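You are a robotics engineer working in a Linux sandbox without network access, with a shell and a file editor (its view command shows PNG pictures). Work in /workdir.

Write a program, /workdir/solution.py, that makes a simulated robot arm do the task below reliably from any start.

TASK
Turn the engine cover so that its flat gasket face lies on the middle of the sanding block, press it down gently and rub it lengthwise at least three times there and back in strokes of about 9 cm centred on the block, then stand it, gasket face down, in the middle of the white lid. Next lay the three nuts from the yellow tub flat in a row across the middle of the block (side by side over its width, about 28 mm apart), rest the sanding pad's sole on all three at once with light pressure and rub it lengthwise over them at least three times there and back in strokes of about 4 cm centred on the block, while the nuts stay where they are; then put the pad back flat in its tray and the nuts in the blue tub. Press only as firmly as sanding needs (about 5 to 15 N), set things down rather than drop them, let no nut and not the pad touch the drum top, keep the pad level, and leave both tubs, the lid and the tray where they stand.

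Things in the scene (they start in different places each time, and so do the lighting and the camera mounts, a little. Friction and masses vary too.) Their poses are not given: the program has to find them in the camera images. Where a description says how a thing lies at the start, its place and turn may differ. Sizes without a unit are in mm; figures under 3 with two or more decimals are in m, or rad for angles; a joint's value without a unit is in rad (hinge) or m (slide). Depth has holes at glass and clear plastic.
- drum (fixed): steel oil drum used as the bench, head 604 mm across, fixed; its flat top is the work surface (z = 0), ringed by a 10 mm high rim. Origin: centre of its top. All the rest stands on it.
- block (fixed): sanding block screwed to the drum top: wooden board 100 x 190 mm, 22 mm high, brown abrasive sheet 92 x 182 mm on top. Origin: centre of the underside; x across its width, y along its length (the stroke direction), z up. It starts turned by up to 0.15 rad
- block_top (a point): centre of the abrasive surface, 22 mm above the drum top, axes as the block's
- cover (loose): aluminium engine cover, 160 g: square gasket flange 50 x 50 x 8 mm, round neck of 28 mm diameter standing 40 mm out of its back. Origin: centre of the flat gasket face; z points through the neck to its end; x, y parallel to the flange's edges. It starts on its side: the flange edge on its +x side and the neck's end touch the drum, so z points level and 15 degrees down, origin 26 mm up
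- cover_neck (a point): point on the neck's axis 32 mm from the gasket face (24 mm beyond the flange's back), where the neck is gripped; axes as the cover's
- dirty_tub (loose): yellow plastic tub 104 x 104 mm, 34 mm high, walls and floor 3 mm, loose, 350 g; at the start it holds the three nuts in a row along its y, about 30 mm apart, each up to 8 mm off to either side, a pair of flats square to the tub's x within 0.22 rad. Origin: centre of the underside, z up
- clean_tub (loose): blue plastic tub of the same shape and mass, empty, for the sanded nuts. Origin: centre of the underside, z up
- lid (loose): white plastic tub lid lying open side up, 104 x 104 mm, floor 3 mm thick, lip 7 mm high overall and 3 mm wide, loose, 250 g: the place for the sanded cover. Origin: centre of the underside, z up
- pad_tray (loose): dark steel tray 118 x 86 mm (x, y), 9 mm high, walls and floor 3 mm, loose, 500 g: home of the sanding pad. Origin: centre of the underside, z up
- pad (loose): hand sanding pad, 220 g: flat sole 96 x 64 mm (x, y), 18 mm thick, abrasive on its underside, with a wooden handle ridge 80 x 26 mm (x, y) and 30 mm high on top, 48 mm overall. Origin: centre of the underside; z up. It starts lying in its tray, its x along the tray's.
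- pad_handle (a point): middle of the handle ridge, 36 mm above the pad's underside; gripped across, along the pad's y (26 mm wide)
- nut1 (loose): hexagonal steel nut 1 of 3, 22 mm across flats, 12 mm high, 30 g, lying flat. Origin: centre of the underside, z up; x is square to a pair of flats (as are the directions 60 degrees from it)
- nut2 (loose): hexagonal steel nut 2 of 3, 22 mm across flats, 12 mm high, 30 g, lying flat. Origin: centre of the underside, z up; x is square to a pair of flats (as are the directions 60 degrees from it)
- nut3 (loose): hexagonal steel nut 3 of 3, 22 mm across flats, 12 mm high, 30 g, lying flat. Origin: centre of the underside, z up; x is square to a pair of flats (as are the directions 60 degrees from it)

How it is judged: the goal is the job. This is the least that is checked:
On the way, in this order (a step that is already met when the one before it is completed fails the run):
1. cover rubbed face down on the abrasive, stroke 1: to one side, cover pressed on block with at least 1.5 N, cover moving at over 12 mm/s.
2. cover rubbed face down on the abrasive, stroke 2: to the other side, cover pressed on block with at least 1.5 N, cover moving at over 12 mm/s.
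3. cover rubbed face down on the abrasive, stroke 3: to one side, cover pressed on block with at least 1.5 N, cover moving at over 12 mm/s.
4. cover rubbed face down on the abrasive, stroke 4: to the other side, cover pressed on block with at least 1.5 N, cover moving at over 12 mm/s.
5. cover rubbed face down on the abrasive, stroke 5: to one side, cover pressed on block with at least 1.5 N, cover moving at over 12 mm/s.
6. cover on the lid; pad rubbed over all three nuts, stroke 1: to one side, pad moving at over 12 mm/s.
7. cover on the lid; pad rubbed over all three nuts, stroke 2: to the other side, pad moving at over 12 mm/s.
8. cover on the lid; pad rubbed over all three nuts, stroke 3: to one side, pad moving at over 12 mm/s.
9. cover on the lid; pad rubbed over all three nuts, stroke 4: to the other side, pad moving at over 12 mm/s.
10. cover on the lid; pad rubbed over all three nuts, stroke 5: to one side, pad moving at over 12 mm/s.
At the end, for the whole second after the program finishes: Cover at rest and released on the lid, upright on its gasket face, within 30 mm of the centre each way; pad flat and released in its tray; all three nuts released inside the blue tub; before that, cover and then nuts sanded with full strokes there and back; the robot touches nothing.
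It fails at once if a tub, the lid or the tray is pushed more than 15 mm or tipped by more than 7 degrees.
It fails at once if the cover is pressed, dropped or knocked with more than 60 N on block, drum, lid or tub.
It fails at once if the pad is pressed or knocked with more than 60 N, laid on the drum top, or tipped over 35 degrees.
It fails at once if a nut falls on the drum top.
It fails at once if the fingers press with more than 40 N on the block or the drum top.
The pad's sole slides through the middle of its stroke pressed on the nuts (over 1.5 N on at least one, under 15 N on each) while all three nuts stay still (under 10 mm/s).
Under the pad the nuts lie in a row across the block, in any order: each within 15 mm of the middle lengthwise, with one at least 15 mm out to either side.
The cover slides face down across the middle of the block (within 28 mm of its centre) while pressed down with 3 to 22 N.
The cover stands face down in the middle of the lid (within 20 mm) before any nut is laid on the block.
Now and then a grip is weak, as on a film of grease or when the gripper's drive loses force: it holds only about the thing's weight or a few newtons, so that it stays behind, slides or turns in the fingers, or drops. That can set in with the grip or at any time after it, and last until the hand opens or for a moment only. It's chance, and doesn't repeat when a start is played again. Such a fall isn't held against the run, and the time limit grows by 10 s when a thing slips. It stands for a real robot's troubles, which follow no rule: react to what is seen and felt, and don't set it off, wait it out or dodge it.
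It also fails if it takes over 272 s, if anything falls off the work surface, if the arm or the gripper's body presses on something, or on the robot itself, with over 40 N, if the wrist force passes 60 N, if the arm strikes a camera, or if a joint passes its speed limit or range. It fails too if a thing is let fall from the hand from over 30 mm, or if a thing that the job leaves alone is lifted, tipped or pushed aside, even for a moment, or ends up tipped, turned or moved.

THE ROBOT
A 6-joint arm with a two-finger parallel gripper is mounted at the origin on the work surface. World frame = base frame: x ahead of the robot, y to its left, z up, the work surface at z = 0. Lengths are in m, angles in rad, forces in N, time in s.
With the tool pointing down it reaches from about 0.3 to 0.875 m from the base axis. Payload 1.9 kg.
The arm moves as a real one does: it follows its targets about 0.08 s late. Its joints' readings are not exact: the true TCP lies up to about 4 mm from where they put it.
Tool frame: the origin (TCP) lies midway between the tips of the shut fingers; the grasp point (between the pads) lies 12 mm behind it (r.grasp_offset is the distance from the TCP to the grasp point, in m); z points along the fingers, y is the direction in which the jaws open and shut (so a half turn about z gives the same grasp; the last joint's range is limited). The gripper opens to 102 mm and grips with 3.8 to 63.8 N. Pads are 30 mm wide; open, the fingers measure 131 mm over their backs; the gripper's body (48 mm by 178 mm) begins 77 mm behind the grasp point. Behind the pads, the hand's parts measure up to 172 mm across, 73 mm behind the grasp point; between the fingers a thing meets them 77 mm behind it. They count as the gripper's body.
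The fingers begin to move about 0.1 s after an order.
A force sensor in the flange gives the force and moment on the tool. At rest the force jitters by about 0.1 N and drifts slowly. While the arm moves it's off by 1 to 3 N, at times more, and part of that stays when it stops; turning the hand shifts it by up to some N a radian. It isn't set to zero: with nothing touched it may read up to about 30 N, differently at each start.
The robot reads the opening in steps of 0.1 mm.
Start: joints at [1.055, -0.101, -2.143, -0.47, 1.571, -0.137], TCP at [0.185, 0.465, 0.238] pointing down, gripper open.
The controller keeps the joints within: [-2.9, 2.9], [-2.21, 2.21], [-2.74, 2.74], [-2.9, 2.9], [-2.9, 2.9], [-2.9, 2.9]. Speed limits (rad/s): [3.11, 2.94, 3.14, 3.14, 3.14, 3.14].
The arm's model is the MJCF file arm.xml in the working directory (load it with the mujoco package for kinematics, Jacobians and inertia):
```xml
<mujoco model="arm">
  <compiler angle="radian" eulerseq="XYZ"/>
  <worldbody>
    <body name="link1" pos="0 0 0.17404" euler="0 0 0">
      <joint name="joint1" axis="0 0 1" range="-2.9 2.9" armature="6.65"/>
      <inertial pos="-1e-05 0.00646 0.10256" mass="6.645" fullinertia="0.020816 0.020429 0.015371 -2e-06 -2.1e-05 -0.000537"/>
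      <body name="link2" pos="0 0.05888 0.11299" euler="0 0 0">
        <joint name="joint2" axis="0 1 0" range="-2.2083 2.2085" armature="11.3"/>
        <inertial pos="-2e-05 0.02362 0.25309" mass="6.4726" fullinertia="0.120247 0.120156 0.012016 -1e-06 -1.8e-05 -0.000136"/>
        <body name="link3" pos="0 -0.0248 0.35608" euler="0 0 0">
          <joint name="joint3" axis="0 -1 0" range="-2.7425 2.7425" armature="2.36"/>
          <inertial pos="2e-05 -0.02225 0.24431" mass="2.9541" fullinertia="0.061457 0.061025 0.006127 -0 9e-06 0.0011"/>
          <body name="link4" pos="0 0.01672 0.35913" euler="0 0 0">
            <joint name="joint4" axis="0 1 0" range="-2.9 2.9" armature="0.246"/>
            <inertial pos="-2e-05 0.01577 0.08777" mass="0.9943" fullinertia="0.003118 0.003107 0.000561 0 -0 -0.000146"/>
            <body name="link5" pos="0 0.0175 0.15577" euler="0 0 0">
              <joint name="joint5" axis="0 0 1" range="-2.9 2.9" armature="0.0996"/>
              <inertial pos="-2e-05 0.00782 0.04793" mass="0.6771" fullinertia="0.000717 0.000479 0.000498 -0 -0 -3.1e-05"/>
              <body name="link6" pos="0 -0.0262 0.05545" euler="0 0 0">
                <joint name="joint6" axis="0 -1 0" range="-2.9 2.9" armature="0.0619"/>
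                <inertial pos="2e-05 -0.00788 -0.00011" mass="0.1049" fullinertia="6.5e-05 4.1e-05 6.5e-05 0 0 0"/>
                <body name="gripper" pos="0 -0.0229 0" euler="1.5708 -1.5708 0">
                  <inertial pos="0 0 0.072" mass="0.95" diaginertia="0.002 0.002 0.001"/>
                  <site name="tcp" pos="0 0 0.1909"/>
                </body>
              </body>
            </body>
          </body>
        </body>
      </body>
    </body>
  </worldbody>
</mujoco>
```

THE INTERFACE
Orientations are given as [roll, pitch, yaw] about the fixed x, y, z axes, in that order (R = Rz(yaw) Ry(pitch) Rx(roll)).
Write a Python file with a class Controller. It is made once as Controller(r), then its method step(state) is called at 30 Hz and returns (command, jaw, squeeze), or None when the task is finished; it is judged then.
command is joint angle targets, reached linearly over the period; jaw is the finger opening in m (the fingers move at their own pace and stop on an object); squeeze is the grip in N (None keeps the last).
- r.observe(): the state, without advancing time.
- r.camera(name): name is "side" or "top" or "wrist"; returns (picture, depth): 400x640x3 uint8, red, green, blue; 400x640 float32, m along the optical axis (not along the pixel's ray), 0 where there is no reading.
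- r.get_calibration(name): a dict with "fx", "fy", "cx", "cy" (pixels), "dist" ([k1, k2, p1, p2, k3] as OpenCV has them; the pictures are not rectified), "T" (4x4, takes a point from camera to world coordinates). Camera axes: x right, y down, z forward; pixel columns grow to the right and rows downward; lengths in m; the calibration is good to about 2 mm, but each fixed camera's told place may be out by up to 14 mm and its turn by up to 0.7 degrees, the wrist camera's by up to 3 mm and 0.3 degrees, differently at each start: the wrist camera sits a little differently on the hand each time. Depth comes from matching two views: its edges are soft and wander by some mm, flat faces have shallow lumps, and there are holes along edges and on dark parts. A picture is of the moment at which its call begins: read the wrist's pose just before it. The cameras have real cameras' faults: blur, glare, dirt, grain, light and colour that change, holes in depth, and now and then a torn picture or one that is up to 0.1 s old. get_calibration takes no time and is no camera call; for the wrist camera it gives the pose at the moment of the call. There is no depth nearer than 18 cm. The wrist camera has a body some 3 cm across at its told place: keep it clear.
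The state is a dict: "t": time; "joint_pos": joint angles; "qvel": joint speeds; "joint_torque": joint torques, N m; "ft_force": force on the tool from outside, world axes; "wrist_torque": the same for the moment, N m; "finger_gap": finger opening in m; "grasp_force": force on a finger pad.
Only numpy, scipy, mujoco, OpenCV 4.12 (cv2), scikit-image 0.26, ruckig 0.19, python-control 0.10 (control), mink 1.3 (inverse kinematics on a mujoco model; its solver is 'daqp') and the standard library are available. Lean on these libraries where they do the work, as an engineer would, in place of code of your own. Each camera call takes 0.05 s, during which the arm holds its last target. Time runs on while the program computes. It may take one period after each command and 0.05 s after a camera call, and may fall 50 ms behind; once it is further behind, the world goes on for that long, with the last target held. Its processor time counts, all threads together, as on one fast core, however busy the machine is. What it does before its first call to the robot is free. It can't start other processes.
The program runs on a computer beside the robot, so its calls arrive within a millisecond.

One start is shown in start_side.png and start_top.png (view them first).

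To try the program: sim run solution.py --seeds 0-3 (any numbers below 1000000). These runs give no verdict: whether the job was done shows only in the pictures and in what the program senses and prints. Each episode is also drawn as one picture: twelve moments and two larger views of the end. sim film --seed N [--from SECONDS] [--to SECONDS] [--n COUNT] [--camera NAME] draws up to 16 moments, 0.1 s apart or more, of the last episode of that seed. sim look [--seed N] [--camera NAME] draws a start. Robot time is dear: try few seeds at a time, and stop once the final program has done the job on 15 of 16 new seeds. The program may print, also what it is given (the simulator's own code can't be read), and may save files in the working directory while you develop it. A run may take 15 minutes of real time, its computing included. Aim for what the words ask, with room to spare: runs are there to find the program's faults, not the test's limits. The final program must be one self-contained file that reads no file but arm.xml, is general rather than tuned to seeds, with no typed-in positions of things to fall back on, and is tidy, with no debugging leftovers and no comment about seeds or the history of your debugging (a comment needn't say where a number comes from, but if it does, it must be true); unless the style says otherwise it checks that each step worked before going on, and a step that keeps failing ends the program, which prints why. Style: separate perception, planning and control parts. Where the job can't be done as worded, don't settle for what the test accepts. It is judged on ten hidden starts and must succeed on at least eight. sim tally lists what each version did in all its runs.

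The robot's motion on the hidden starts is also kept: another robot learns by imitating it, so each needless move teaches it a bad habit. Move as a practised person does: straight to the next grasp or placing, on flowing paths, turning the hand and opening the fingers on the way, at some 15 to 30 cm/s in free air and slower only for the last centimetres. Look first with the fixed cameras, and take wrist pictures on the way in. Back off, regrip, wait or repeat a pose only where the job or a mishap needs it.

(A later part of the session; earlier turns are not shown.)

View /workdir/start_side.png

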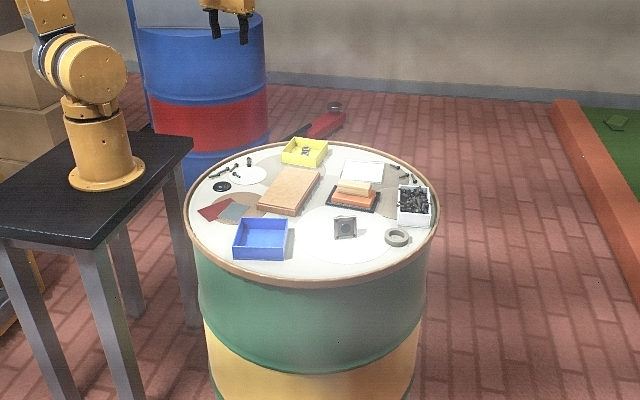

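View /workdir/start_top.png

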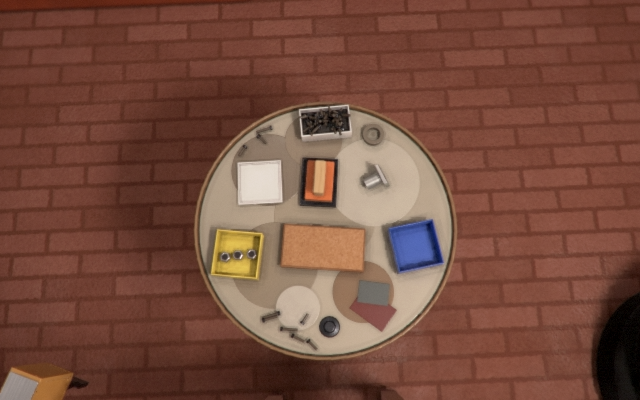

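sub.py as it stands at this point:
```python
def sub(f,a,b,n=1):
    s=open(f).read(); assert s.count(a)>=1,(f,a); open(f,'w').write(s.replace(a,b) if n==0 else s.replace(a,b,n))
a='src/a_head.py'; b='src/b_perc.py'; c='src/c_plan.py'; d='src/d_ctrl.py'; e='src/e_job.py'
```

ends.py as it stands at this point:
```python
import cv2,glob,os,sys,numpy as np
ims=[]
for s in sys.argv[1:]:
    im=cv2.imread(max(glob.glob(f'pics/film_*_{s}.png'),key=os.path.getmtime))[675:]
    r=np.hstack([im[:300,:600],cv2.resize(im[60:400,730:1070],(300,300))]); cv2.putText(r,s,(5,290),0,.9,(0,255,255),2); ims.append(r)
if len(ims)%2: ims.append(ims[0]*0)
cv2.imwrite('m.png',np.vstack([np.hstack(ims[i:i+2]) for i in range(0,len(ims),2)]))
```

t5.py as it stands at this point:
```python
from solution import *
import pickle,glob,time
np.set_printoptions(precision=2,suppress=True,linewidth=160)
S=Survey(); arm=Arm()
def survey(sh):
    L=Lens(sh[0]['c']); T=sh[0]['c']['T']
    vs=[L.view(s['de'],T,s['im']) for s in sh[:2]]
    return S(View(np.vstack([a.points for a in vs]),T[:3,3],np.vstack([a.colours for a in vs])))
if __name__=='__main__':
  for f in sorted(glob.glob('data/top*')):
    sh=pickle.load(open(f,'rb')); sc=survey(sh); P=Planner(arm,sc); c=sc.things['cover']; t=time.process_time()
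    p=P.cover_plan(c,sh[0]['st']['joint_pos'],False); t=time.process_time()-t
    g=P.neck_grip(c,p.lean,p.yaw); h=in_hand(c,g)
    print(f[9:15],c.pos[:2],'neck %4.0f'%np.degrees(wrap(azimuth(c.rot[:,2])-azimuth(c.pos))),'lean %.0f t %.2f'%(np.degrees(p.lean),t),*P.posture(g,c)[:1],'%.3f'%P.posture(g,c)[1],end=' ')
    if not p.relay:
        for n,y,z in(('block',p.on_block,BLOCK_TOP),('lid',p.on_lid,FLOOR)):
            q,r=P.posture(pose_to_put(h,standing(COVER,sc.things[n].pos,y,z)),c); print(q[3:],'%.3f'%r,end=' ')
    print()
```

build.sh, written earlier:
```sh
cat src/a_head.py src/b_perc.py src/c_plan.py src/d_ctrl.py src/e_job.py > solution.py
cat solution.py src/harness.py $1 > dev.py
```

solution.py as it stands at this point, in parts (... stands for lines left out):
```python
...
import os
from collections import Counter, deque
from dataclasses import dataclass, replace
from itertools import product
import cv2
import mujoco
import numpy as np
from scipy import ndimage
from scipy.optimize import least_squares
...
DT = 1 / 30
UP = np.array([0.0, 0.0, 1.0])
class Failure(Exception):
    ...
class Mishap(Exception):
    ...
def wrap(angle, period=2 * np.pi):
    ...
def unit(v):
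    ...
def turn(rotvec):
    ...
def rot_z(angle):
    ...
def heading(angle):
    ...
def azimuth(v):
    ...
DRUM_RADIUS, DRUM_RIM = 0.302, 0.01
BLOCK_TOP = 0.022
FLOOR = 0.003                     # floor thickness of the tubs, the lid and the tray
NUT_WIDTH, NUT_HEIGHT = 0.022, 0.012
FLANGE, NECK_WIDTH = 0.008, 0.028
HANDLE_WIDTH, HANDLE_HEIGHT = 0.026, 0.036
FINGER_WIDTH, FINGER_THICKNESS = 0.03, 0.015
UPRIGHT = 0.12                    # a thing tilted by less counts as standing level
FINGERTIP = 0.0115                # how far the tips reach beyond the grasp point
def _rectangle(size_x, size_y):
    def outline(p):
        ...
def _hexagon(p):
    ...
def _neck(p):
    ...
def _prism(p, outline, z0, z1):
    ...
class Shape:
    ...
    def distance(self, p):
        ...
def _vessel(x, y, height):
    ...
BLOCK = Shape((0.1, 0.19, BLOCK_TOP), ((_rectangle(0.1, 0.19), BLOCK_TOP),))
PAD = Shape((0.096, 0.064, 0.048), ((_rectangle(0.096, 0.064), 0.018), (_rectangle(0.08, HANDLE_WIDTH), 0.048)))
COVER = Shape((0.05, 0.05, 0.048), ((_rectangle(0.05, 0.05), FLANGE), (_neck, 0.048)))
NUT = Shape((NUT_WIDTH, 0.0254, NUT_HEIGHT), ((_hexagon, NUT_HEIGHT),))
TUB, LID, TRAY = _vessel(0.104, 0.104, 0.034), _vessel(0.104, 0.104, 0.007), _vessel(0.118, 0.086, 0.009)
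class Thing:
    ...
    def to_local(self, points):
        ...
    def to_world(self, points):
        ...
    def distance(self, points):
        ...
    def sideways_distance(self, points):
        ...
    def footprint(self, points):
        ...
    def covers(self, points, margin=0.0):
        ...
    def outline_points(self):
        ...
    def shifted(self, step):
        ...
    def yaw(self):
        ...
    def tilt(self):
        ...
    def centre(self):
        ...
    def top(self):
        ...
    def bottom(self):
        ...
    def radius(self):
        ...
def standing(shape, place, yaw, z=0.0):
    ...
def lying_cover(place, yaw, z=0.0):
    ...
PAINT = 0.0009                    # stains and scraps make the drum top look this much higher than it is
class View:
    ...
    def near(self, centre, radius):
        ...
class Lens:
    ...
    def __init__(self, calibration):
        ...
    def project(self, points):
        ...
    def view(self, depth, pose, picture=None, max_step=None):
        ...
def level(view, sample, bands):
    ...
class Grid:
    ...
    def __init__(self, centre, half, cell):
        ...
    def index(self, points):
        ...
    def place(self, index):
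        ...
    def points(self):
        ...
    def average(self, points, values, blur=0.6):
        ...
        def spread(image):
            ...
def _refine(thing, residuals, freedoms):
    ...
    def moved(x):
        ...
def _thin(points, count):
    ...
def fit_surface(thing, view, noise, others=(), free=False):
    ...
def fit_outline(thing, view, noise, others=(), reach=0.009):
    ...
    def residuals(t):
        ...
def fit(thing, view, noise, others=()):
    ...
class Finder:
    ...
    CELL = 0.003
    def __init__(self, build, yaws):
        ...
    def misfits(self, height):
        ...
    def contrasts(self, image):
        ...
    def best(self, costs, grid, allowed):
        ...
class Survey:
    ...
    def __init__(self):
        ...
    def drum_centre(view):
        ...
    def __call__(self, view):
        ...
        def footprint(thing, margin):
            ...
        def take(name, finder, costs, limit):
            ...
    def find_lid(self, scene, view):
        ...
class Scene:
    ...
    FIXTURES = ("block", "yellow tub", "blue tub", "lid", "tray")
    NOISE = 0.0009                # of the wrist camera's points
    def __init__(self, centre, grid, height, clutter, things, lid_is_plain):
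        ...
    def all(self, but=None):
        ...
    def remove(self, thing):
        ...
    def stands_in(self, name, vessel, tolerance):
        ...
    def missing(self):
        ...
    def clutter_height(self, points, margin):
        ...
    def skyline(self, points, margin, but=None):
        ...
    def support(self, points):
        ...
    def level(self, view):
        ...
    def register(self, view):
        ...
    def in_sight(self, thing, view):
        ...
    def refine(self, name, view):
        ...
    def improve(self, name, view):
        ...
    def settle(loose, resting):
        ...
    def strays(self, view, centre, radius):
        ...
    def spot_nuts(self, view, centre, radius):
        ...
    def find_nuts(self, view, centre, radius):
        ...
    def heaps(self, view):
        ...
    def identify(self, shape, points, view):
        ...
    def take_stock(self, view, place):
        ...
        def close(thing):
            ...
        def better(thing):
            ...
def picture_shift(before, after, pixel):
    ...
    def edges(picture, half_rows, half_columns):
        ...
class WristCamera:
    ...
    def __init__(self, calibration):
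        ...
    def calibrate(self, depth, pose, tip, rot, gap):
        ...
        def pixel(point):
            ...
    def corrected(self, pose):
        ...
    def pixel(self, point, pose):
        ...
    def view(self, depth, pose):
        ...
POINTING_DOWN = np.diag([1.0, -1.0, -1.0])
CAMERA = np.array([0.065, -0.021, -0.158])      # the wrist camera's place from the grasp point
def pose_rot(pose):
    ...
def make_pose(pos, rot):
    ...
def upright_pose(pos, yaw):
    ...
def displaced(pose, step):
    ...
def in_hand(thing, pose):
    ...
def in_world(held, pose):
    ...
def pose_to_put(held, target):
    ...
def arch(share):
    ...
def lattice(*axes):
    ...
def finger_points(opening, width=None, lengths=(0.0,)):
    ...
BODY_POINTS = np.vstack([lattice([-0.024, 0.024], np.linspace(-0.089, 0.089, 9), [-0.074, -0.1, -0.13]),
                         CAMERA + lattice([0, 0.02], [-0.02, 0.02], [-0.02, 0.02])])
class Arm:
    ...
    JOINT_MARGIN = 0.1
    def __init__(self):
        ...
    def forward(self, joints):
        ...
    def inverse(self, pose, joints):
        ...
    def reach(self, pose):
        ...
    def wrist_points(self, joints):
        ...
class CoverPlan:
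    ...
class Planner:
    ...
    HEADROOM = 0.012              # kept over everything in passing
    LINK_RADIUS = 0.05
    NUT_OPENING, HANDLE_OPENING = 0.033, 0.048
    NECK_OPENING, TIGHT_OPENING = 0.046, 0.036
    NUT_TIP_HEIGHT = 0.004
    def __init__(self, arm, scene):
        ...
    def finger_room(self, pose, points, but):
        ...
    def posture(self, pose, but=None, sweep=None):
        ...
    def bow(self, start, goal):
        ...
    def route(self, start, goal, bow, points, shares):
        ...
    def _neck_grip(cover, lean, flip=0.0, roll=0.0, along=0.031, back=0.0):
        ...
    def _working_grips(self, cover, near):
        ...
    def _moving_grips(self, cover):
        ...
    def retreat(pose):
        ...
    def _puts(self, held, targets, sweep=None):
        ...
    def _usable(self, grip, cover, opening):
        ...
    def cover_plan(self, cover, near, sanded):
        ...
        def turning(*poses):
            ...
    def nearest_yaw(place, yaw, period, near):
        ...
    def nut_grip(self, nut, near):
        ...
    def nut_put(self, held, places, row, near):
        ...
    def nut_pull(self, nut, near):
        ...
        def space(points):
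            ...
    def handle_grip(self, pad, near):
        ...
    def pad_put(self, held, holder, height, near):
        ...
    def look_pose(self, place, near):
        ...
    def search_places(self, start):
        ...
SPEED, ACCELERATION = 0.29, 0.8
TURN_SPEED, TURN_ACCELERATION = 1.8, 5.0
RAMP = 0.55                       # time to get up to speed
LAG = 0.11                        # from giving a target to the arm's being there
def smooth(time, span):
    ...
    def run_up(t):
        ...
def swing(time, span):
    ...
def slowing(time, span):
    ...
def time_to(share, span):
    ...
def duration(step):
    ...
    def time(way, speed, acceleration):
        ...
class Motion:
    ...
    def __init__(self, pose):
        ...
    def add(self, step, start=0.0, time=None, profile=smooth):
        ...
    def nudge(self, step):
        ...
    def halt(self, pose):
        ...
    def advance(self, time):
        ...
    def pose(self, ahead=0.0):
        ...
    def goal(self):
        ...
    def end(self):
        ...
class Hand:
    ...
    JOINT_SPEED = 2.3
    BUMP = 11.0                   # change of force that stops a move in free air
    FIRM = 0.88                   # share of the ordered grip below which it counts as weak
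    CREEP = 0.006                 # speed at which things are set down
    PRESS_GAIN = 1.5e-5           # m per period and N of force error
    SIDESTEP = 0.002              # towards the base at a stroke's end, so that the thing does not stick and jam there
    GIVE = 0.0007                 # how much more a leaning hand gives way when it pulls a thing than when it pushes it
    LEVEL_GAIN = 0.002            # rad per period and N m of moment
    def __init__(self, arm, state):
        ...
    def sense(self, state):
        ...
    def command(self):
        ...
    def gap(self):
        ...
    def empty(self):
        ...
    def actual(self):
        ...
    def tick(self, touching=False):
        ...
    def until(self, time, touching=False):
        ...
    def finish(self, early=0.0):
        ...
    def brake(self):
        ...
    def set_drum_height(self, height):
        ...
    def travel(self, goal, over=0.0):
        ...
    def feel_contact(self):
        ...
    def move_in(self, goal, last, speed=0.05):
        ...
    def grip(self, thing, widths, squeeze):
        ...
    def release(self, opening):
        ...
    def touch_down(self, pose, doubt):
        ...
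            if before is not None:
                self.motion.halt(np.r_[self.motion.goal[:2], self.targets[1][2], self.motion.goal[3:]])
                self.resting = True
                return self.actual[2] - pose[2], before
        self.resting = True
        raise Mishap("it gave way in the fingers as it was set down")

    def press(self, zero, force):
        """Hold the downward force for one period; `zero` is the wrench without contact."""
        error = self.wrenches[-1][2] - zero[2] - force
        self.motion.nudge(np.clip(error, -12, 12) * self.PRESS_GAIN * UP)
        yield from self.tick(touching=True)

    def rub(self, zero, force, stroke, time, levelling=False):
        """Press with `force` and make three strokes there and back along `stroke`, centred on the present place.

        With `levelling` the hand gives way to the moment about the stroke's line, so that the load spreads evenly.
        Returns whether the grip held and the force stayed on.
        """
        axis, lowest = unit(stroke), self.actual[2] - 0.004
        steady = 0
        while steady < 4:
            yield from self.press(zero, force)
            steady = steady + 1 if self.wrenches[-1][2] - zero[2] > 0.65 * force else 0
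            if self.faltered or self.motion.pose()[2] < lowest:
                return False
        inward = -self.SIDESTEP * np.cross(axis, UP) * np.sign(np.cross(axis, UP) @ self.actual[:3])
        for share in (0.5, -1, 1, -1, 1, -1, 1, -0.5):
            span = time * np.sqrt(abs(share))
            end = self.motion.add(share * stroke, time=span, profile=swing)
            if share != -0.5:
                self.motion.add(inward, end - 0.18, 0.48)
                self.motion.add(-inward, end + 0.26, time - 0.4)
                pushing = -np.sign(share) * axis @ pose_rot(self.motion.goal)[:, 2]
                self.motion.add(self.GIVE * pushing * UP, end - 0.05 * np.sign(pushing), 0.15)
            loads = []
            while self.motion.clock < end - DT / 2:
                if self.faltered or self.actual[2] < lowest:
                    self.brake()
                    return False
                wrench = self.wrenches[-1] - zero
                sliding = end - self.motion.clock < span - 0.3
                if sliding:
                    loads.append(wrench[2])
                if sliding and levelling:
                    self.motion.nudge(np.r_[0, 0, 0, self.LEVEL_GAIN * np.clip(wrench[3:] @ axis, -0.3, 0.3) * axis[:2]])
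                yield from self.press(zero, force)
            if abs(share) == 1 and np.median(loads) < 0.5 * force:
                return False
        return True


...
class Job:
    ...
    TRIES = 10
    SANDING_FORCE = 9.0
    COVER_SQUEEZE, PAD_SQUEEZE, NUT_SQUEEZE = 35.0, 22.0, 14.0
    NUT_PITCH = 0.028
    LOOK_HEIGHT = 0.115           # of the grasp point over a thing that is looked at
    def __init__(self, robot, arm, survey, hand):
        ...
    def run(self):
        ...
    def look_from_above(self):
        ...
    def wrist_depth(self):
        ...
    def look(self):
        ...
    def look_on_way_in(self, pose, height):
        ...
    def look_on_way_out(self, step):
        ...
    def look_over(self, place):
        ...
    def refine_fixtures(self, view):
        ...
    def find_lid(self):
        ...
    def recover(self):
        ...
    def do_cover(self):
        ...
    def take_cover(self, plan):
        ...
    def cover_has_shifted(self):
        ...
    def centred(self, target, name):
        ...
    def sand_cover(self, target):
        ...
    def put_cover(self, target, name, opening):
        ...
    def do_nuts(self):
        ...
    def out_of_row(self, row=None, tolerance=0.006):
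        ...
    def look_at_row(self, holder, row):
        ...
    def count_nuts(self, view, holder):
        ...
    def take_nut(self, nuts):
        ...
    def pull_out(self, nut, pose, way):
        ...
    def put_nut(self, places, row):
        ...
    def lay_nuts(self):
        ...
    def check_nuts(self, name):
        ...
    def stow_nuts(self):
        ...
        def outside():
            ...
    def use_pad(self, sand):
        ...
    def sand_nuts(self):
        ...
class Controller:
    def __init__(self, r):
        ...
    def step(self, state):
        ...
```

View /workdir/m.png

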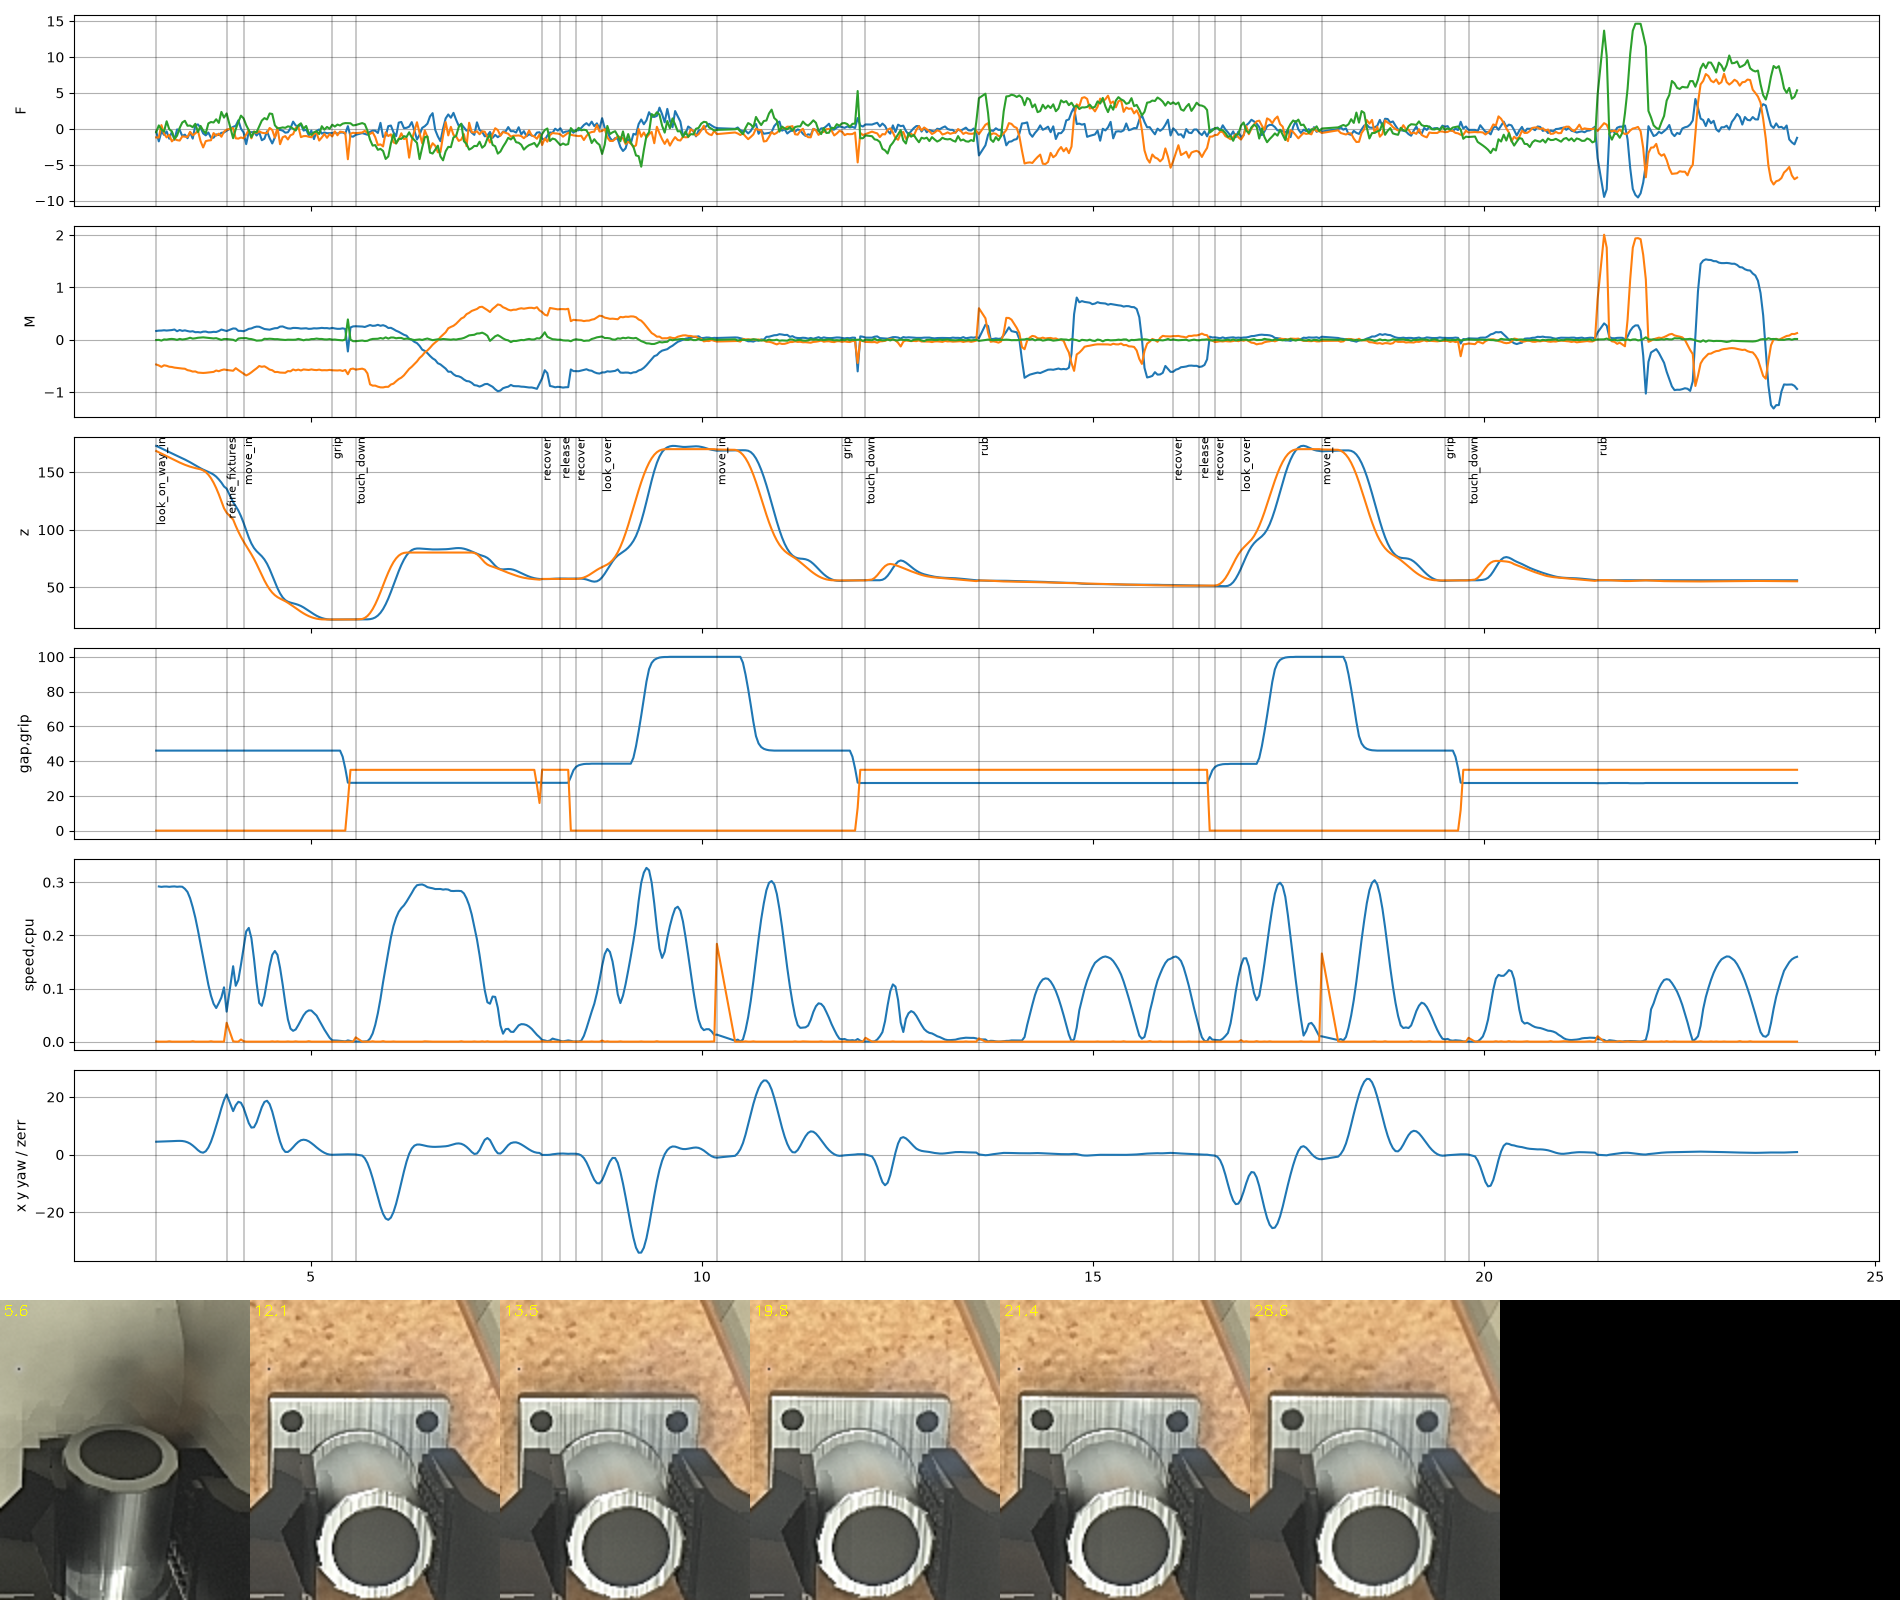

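```bash
cd /workdir && python - <<'E'
from sub import *
sub(d,'''    def press(self, zero, force):''','''    def press(self, zero, force, gain=1.0):''')
sub(d,"* self.PRESS_GAIN * UP","* gain * self.PRESS_GAIN * UP")
sub(d,'''        steady = 0
        while steady < 4:
            yield from self.press(zero, force)
            steady = steady + 1 if self.wrenches[-1][2] - zero[2] > 0.65 * force else 0
''','''        pressed = 0
        while pressed < 4:
            yield from self.press(zero, force, 0.4)      # the contact is stiffer while the thing stands still
            pressed += self.wrenches[-1][2] - zero[2] > 0.65 * force
''')
E
sh build.sh; python -m pyflakes solution.py; md5sum solution.py; sim run solution.py --seeds 200-205 2>&1 | grep -v drawn
```

```text
4b6315f4716fbf1541118627fd731570  solution.py
seed 200: ran (78.31 s, 0.17 s of it while the program computed)
  peaks (forces smoothed over 0.04 s; joint_speed as a share of its limit): {'wrist_N': 12.37, 'joint_speed': 0.72}
  printed:
    22.0 s, sanding the nuts: the grip went weak on lifting
    59.2 s, putting the nuts away: the grip went weak on lifting
    The job is done.
seed 201: ran (79.38 s, 0.32 s of it while the program computed)
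  peaks (forces smoothed over 0.04 s; joint_speed as a share of its limit): {'wrist_N': 20.55, 'joint_speed': 0.72}
  printed:
    10.8 s, sanding the cover: the cover slipped while it was rubbed
    60.1 s, putting the nuts away: the grip went weak on lifting
    The job is done.
seed 202: ran (65.84 s, 0.17 s of it while the program computed)
  peaks (forces smoothed over 0.04 s; joint_speed as a share of its limit): {'wrist_N': 15.68, 'joint_speed': 0.72}
  printed:
    The job is done.
seed 203: ran (71.56 s, 0.21 s of it while the program computed)
  peaks (forces smoothed over 0.04 s; joint_speed as a share of its limit): {'wrist_N': 14.64, 'joint_speed': 0.75}
  printed:
    51.7 s, putting the nuts away: the grip went weak on lifting
    The job is done.
seed 204: ran (73.48 s, 0.35 s of it while the program computed)
  peaks (forces smoothed over 0.04 s; joint_speed as a share of its limit): {'wrist_N': 12.65, 'joint_speed': 0.73}
  printed:
    4.8 s, sanding the cover: the grip went weak on lifting
    The job is done.
seed 205: ran (65.1 s, 0.43 s of it while the program computed)
  peaks (forces smoothed over 0.04 s; joint_speed as a share of its limit): {'wrist_N': 12.45, 'joint_speed': 0.7}
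  printed:
    The job is done.
6 run
```

```bash
cd /workdir && sim run solution.py --seeds 206-210 2>&1 | grep -v drawn
```

```text
seed 206: ran (67.36 s, 0.23 s of it while the program computed)
  peaks (forces smoothed over 0.04 s; joint_speed as a share of its limit): {'wrist_N': 17.34, 'joint_speed': 0.69}
  printed:
    The job is done.
seed 207: ran (72.58 s, 0.21 s of it while the program computed)
  peaks (forces smoothed over 0.04 s; joint_speed as a share of its limit): {'wrist_N': 13.97, 'joint_speed': 0.72}
  printed:
    The job is done.
seed 208: ran (67.05 s, 0.22 s of it while the program computed)
  peaks (forces smoothed over 0.04 s; joint_speed as a share of its limit): {'wrist_N': 16.96, 'joint_speed': 0.63}
  printed:
    The job is done.
seed 209: ran (67.28 s, 0.18 s of it while the program computed)
  peaks (forces smoothed over 0.04 s; joint_speed as a share of its limit): {'wrist_N': 13.9, 'joint_speed': 0.59}
  printed:
    The job is done.
seed 210: ran (68.13 s, 0.2 s of it while the program computed)
  peaks (forces smoothed over 0.04 s; joint_speed as a share of its limit): {'wrist_N': 11.65, 'joint_speed': 0.72}
  printed:
    The job is done.
5 run
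```

```bash
cd /workdir && sim run solution.py --seeds 211-215 2>&1 | grep -v drawn; python ends.py 200 201 202 203 204 205 206 207; cp m.png m2.png; python ends.py 208 209 210 211 212 213 214 215
```

View /workdir/m2.png

View /workdir/m.png

```text
seed 211: ran (99.25 s, 0.27 s of it while the program computed)
  peaks (forces smoothed over 0.04 s; joint_speed as a share of its limit): {'wrist_N': 17.1, 'joint_speed': 0.72}
  printed:
    27.0 s, sanding the nuts: the grip went weak on lifting
    37.0 s, sanding the nuts: there is no room to put the nut down
    40.7 s, sanding the nuts: there is no room to put the nut down
    44.4 s, sanding the nuts: there is no room to put the nut down
    48.1 s, sanding the nuts: there is no room to put the nut down
    51.8 s, sanding the nuts: there is no room to put the nut down
    66.9 s, sanding the nuts: the pad slipped while it was rubbed
    The job is done.
seed 212: ran (73.06 s, 0.39 s of it while the program computed)
  peaks (forces smoothed over 0.04 s; joint_speed as a share of its limit): {'wrist_N': 22.37, 'joint_speed': 0.71}
  printed:
    7.1 s, sanding the cover: the cover has shifted in the fingers
    The job is done.
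seed 213: ran (80.73 s, 0.22 s of it while the program computed)
  peaks (forces smoothed over 0.04 s; joint_speed as a share of its limit): {'wrist_N': 15.54, 'joint_speed': 0.73}
  printed:
    39.3 s, sanding the nuts: the grip went weak on lifting
    The job is done.
seed 214: ran (67.31 s, 0.17 s of it while the program computed)
  peaks (forces smoothed over 0.04 s; joint_speed as a share of its limit): {'wrist_N': 16.25, 'joint_speed': 0.71}
  printed:
    The job is done.
seed 215: ran (67.73 s, 0.23 s of it while the program computed)
  peaks (forces smoothed over 0.04 s; joint_speed as a share of its limit): {'wrist_N': 16.27, 'joint_speed': 0.73}
  printed:
    The job is done.
5 run
```

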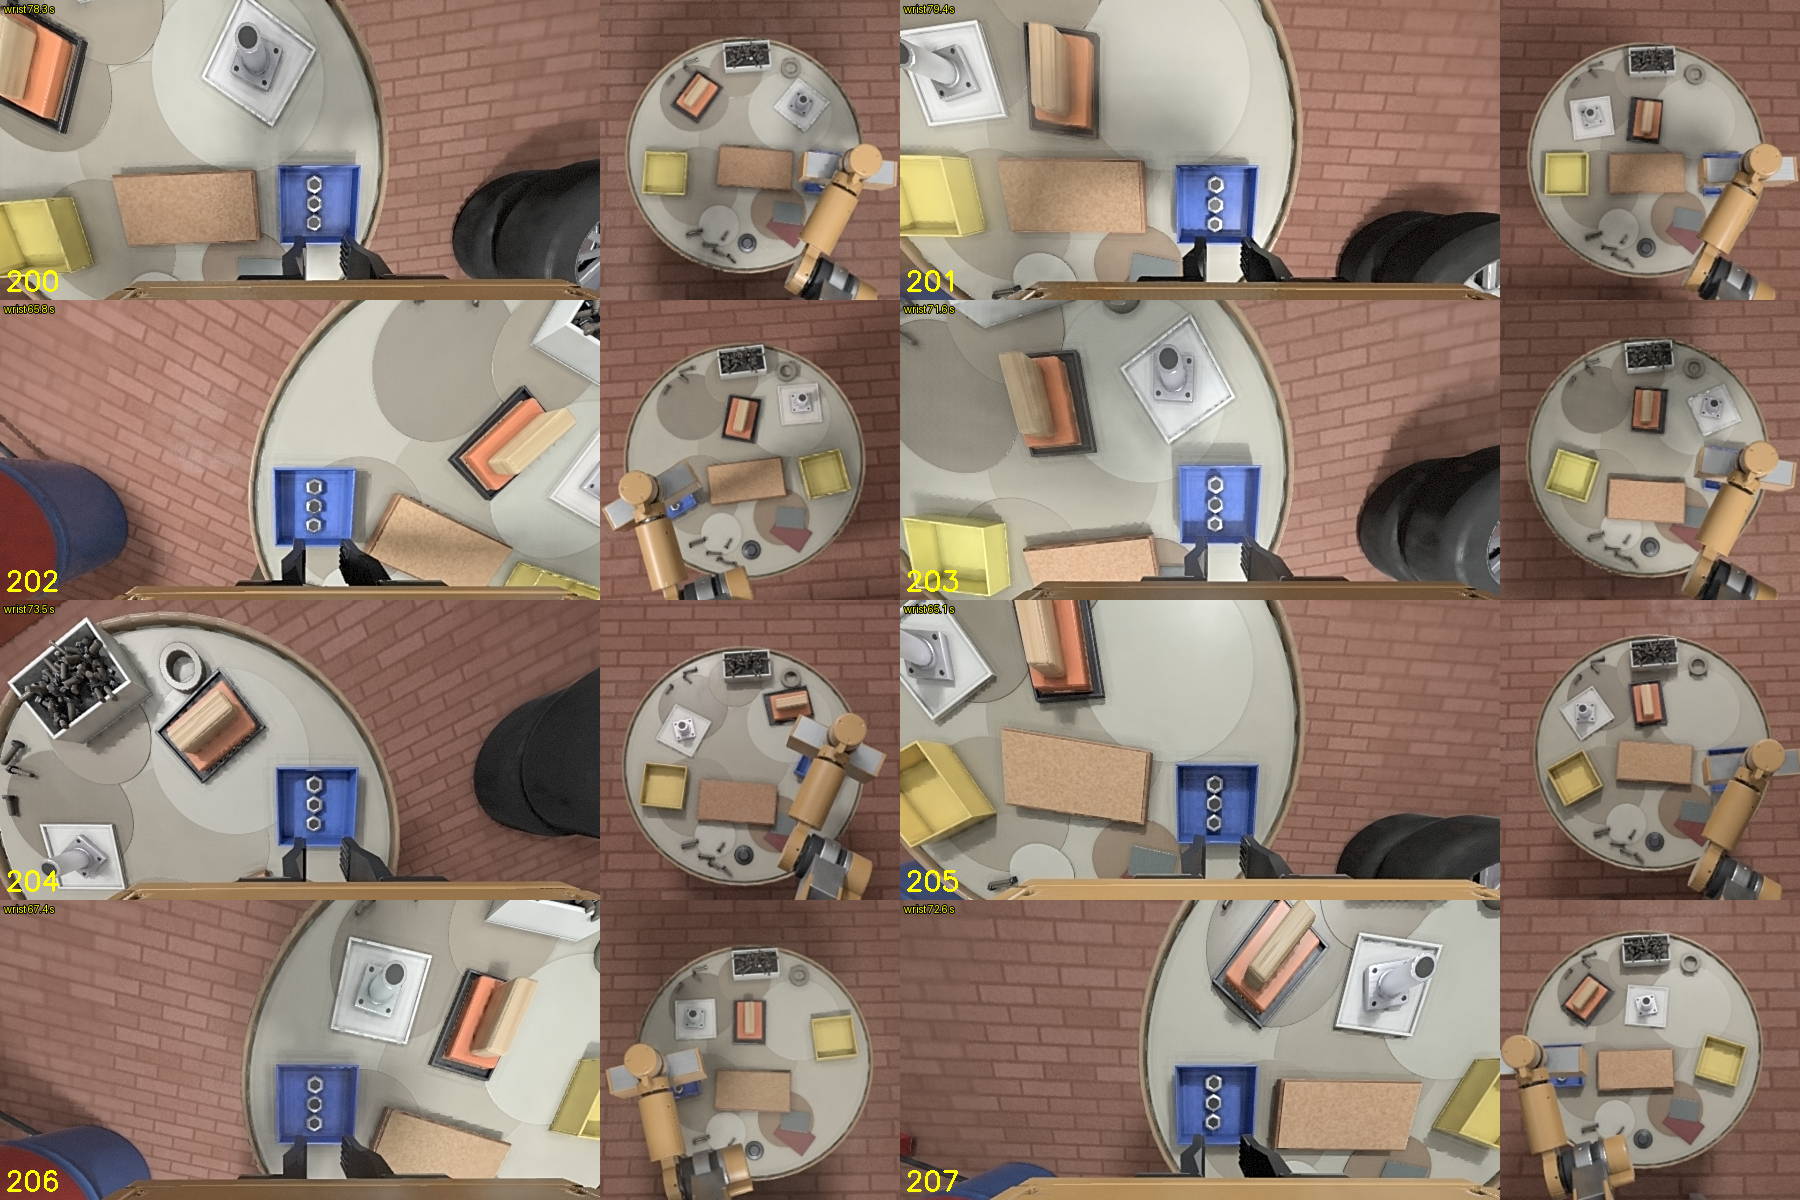

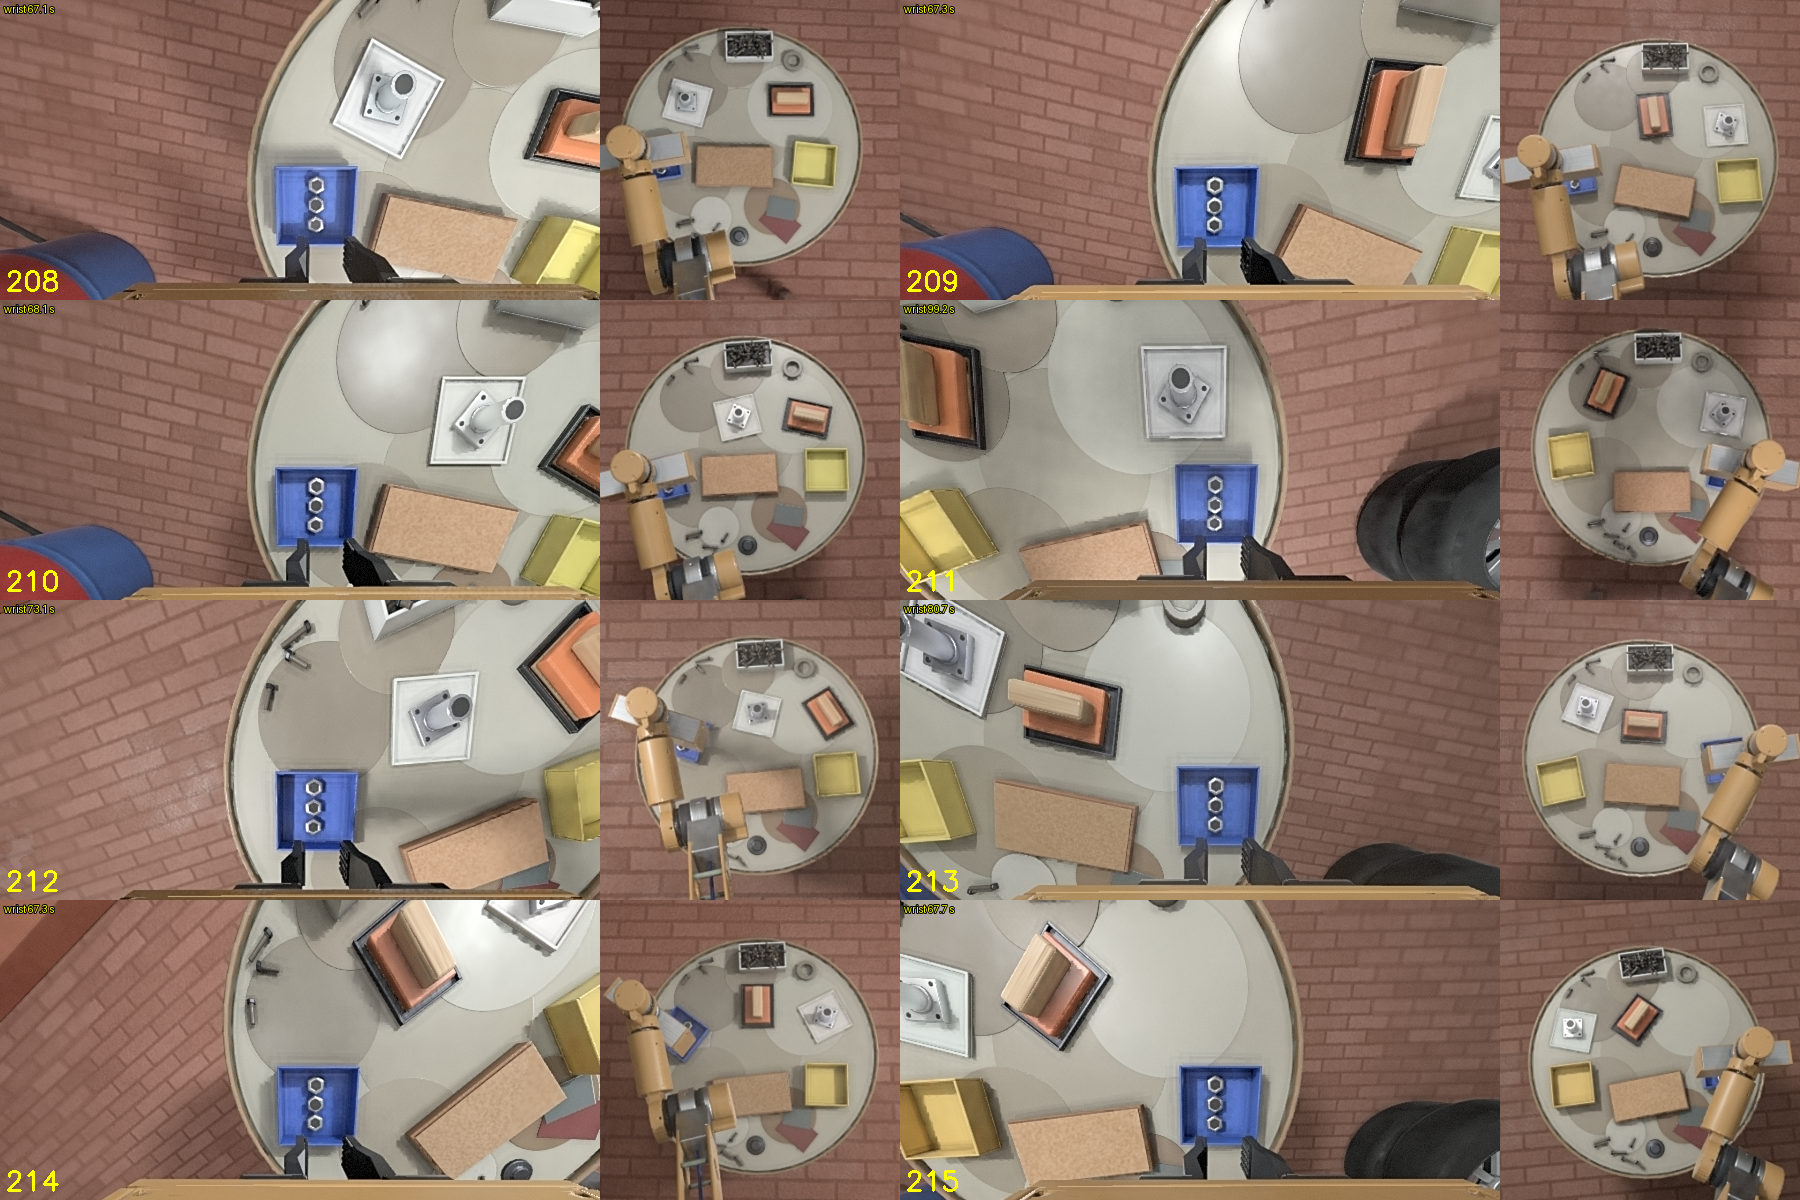

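```bash
cd /workdir && sim film --seed 211 --from 26 --to 57 --n 16 --camera wrist
```

```text
picture: /workdir/pics/part_12_211.png
```

View /workdir/pics/part_12_211.png

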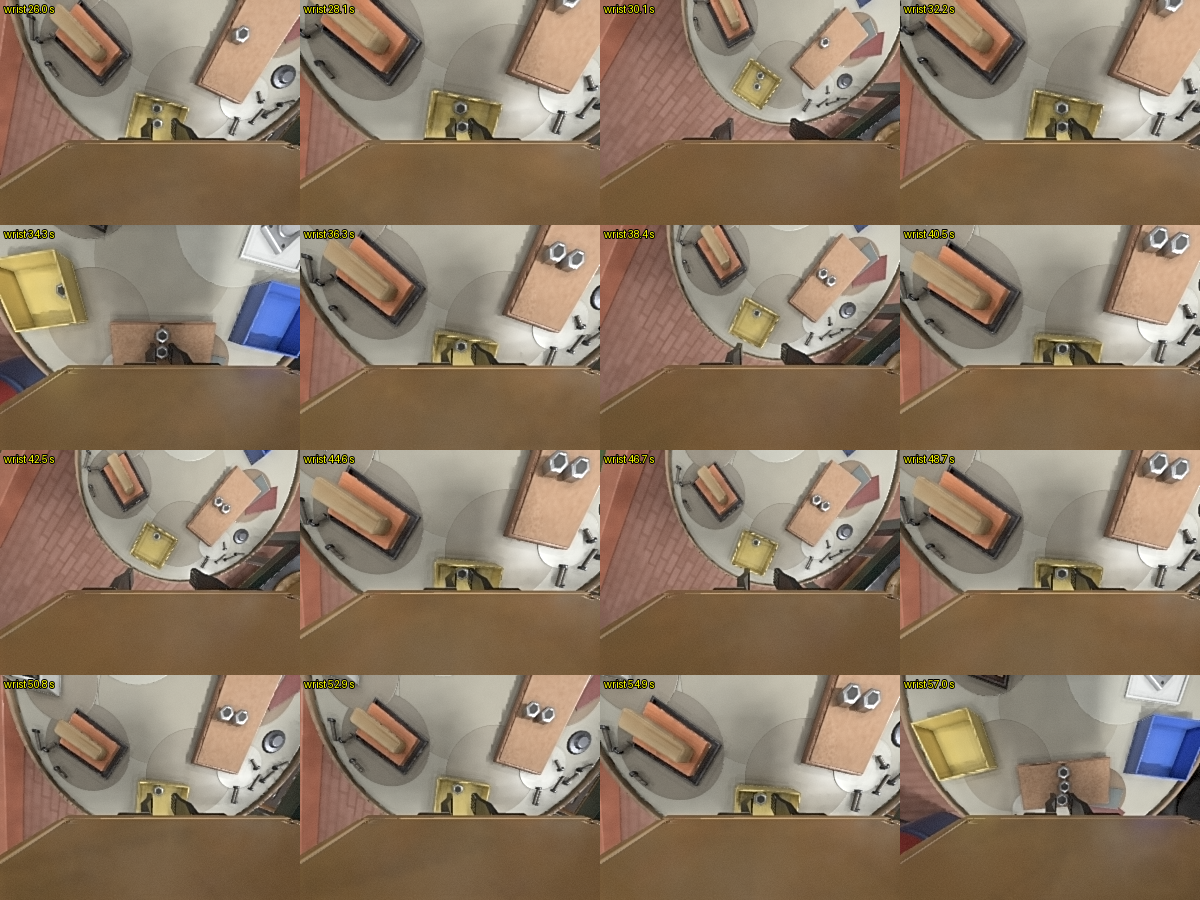

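```bash
cd /workdir && cat > t19.py <<'E'
from solution import *
from t5 import survey,arm
import glob,pickle
np.set_printoptions(precision=3,suppress=True,linewidth=170)
R={}
for f in sorted(glob.glob('data/top*'))+sorted(glob.glob('data/probe*'))+sorted(glob.glob('data/run*')):
    sh=pickle.load(open(f,'rb')); sh=sh[0] if isinstance(sh,tuple) else sh; sc=survey(sh)
    for n,t in sc.things.items(): R.setdefault(n,[]).append(np.linalg.norm(t.centre[:2]))
    R.setdefault('drum',[]).append(sc.centre[0])
for n in R: print(n,np.sort(R[n])[:6],np.sort(R[n])[-3:])
for z in (.016,.038,.07,.1,.17):
    print(z,[(r,(lambda q: None if q is None else round(float(q[2]),2))(arm.inverse(upright_pose(np.array([r,0,z]),0),np.array([0,0.3,-2,-.7,1.57,0])))) for r in (.3,.32,.34,.35,.36,.37,.38,.39,.4)])
print(arm.reach(upright_pose(np.array([.4,0,.038]),0)))
E
OMP_NUM_THREADS=1 python t19.py
cat > h_top.py <<'E'
def HOOK(s, st, ph, dt, out):
    print({n: t.pos for n, t in s.job.scene.things.items()}); return None
E
sh build.sh h_top.py; sim run dev.py --seeds 211 | tail -5
```

```text
block [0.412 0.42  0.429 0.44  0.443 0.445] [0.52  0.528 0.535]
yellow tub [0.477 0.477 0.477 0.498 0.5   0.509] [0.56  0.603 0.604]
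blue tub [0.422 0.456 0.484 0.504 0.508 0.515] [0.572 0.593 0.645]
pad [0.617 0.63  0.634 0.645 0.646 0.647] [0.697 0.698 0.702]
tray [0.617 0.63  0.634 0.645 0.646 0.647] [0.697 0.698 0.702]
cover [0.582 0.605 0.605 0.61  0.613 0.614] [0.698 0.699 0.715]
lid [0.565 0.62  0.621 0.625 0.625 0.627] [0.697 0.713 0.718]
drum [0.535 0.536 0.537 0.537 0.538 0.539] [0.562 0.563 0.567]
0.016 [(0.3, -2.89), (0.32, -2.83), (0.34, -2.78), (0.35, -2.75), (0.36, -2.72), (0.37, -2.7), (0.38, -2.67), (0.39, -2.64), (0.4, -2.61)]
0.038 [(0.3, -2.91), (0.32, -2.85), (0.34, -2.79), (0.35, -2.77), (0.36, -2.74), (0.37, -2.71), (0.38, -2.68), (0.39, -2.65), (0.4, -2.62)]
0.07 [(0.3, -2.91), (0.32, -2.86), (0.34, -2.8), (0.35, -2.77), (0.36, -2.74), (0.37, -2.71), (0.38, -2.68), (0.39, -2.65), (0.4, -2.62)]
0.1 [(0.3, -2.89), (0.32, -2.83), (0.34, -2.78), (0.35, -2.75), (0.36, -2.72), (0.37, -2.7), (0.38, -2.67), (0.39, -2.64), (0.4, -2.61)]
0.17 [(0.3, -2.75), (0.32, -2.72), (0.34, -2.68), (0.35, -2.65), (0.36, -2.63), (0.37, -2.61), (0.38, -2.58), (0.39, -2.56), (0.4, -2.53)]
[-0.172  0.356 -2.621 -1.406  1.571 -0.172]
  peaks (forces smoothed over 0.04 s; joint_speed as a share of its limit): {'wrist_N': 0.02, 'joint_speed': 0.0}
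  printed:
    {'block': array([ 0.4122, -0.011 ,  0.    ]), 'yellow tub': array([0.4968, 0.1935, 0.    ]), 'blue tub': array([ 0.4722, -0.2052,  0.    ]), 'pad': array([0.6695, 0.1099, 0.003 ]), 'tray': array([0.6695, 0.1099, 0.    ]), 'cover': array([ 0.6747, -0.0126,  0.026 ]), 'lid': array([ 0.6169, -0.1888,  0.    ])}
    saved 329173
1 run
```

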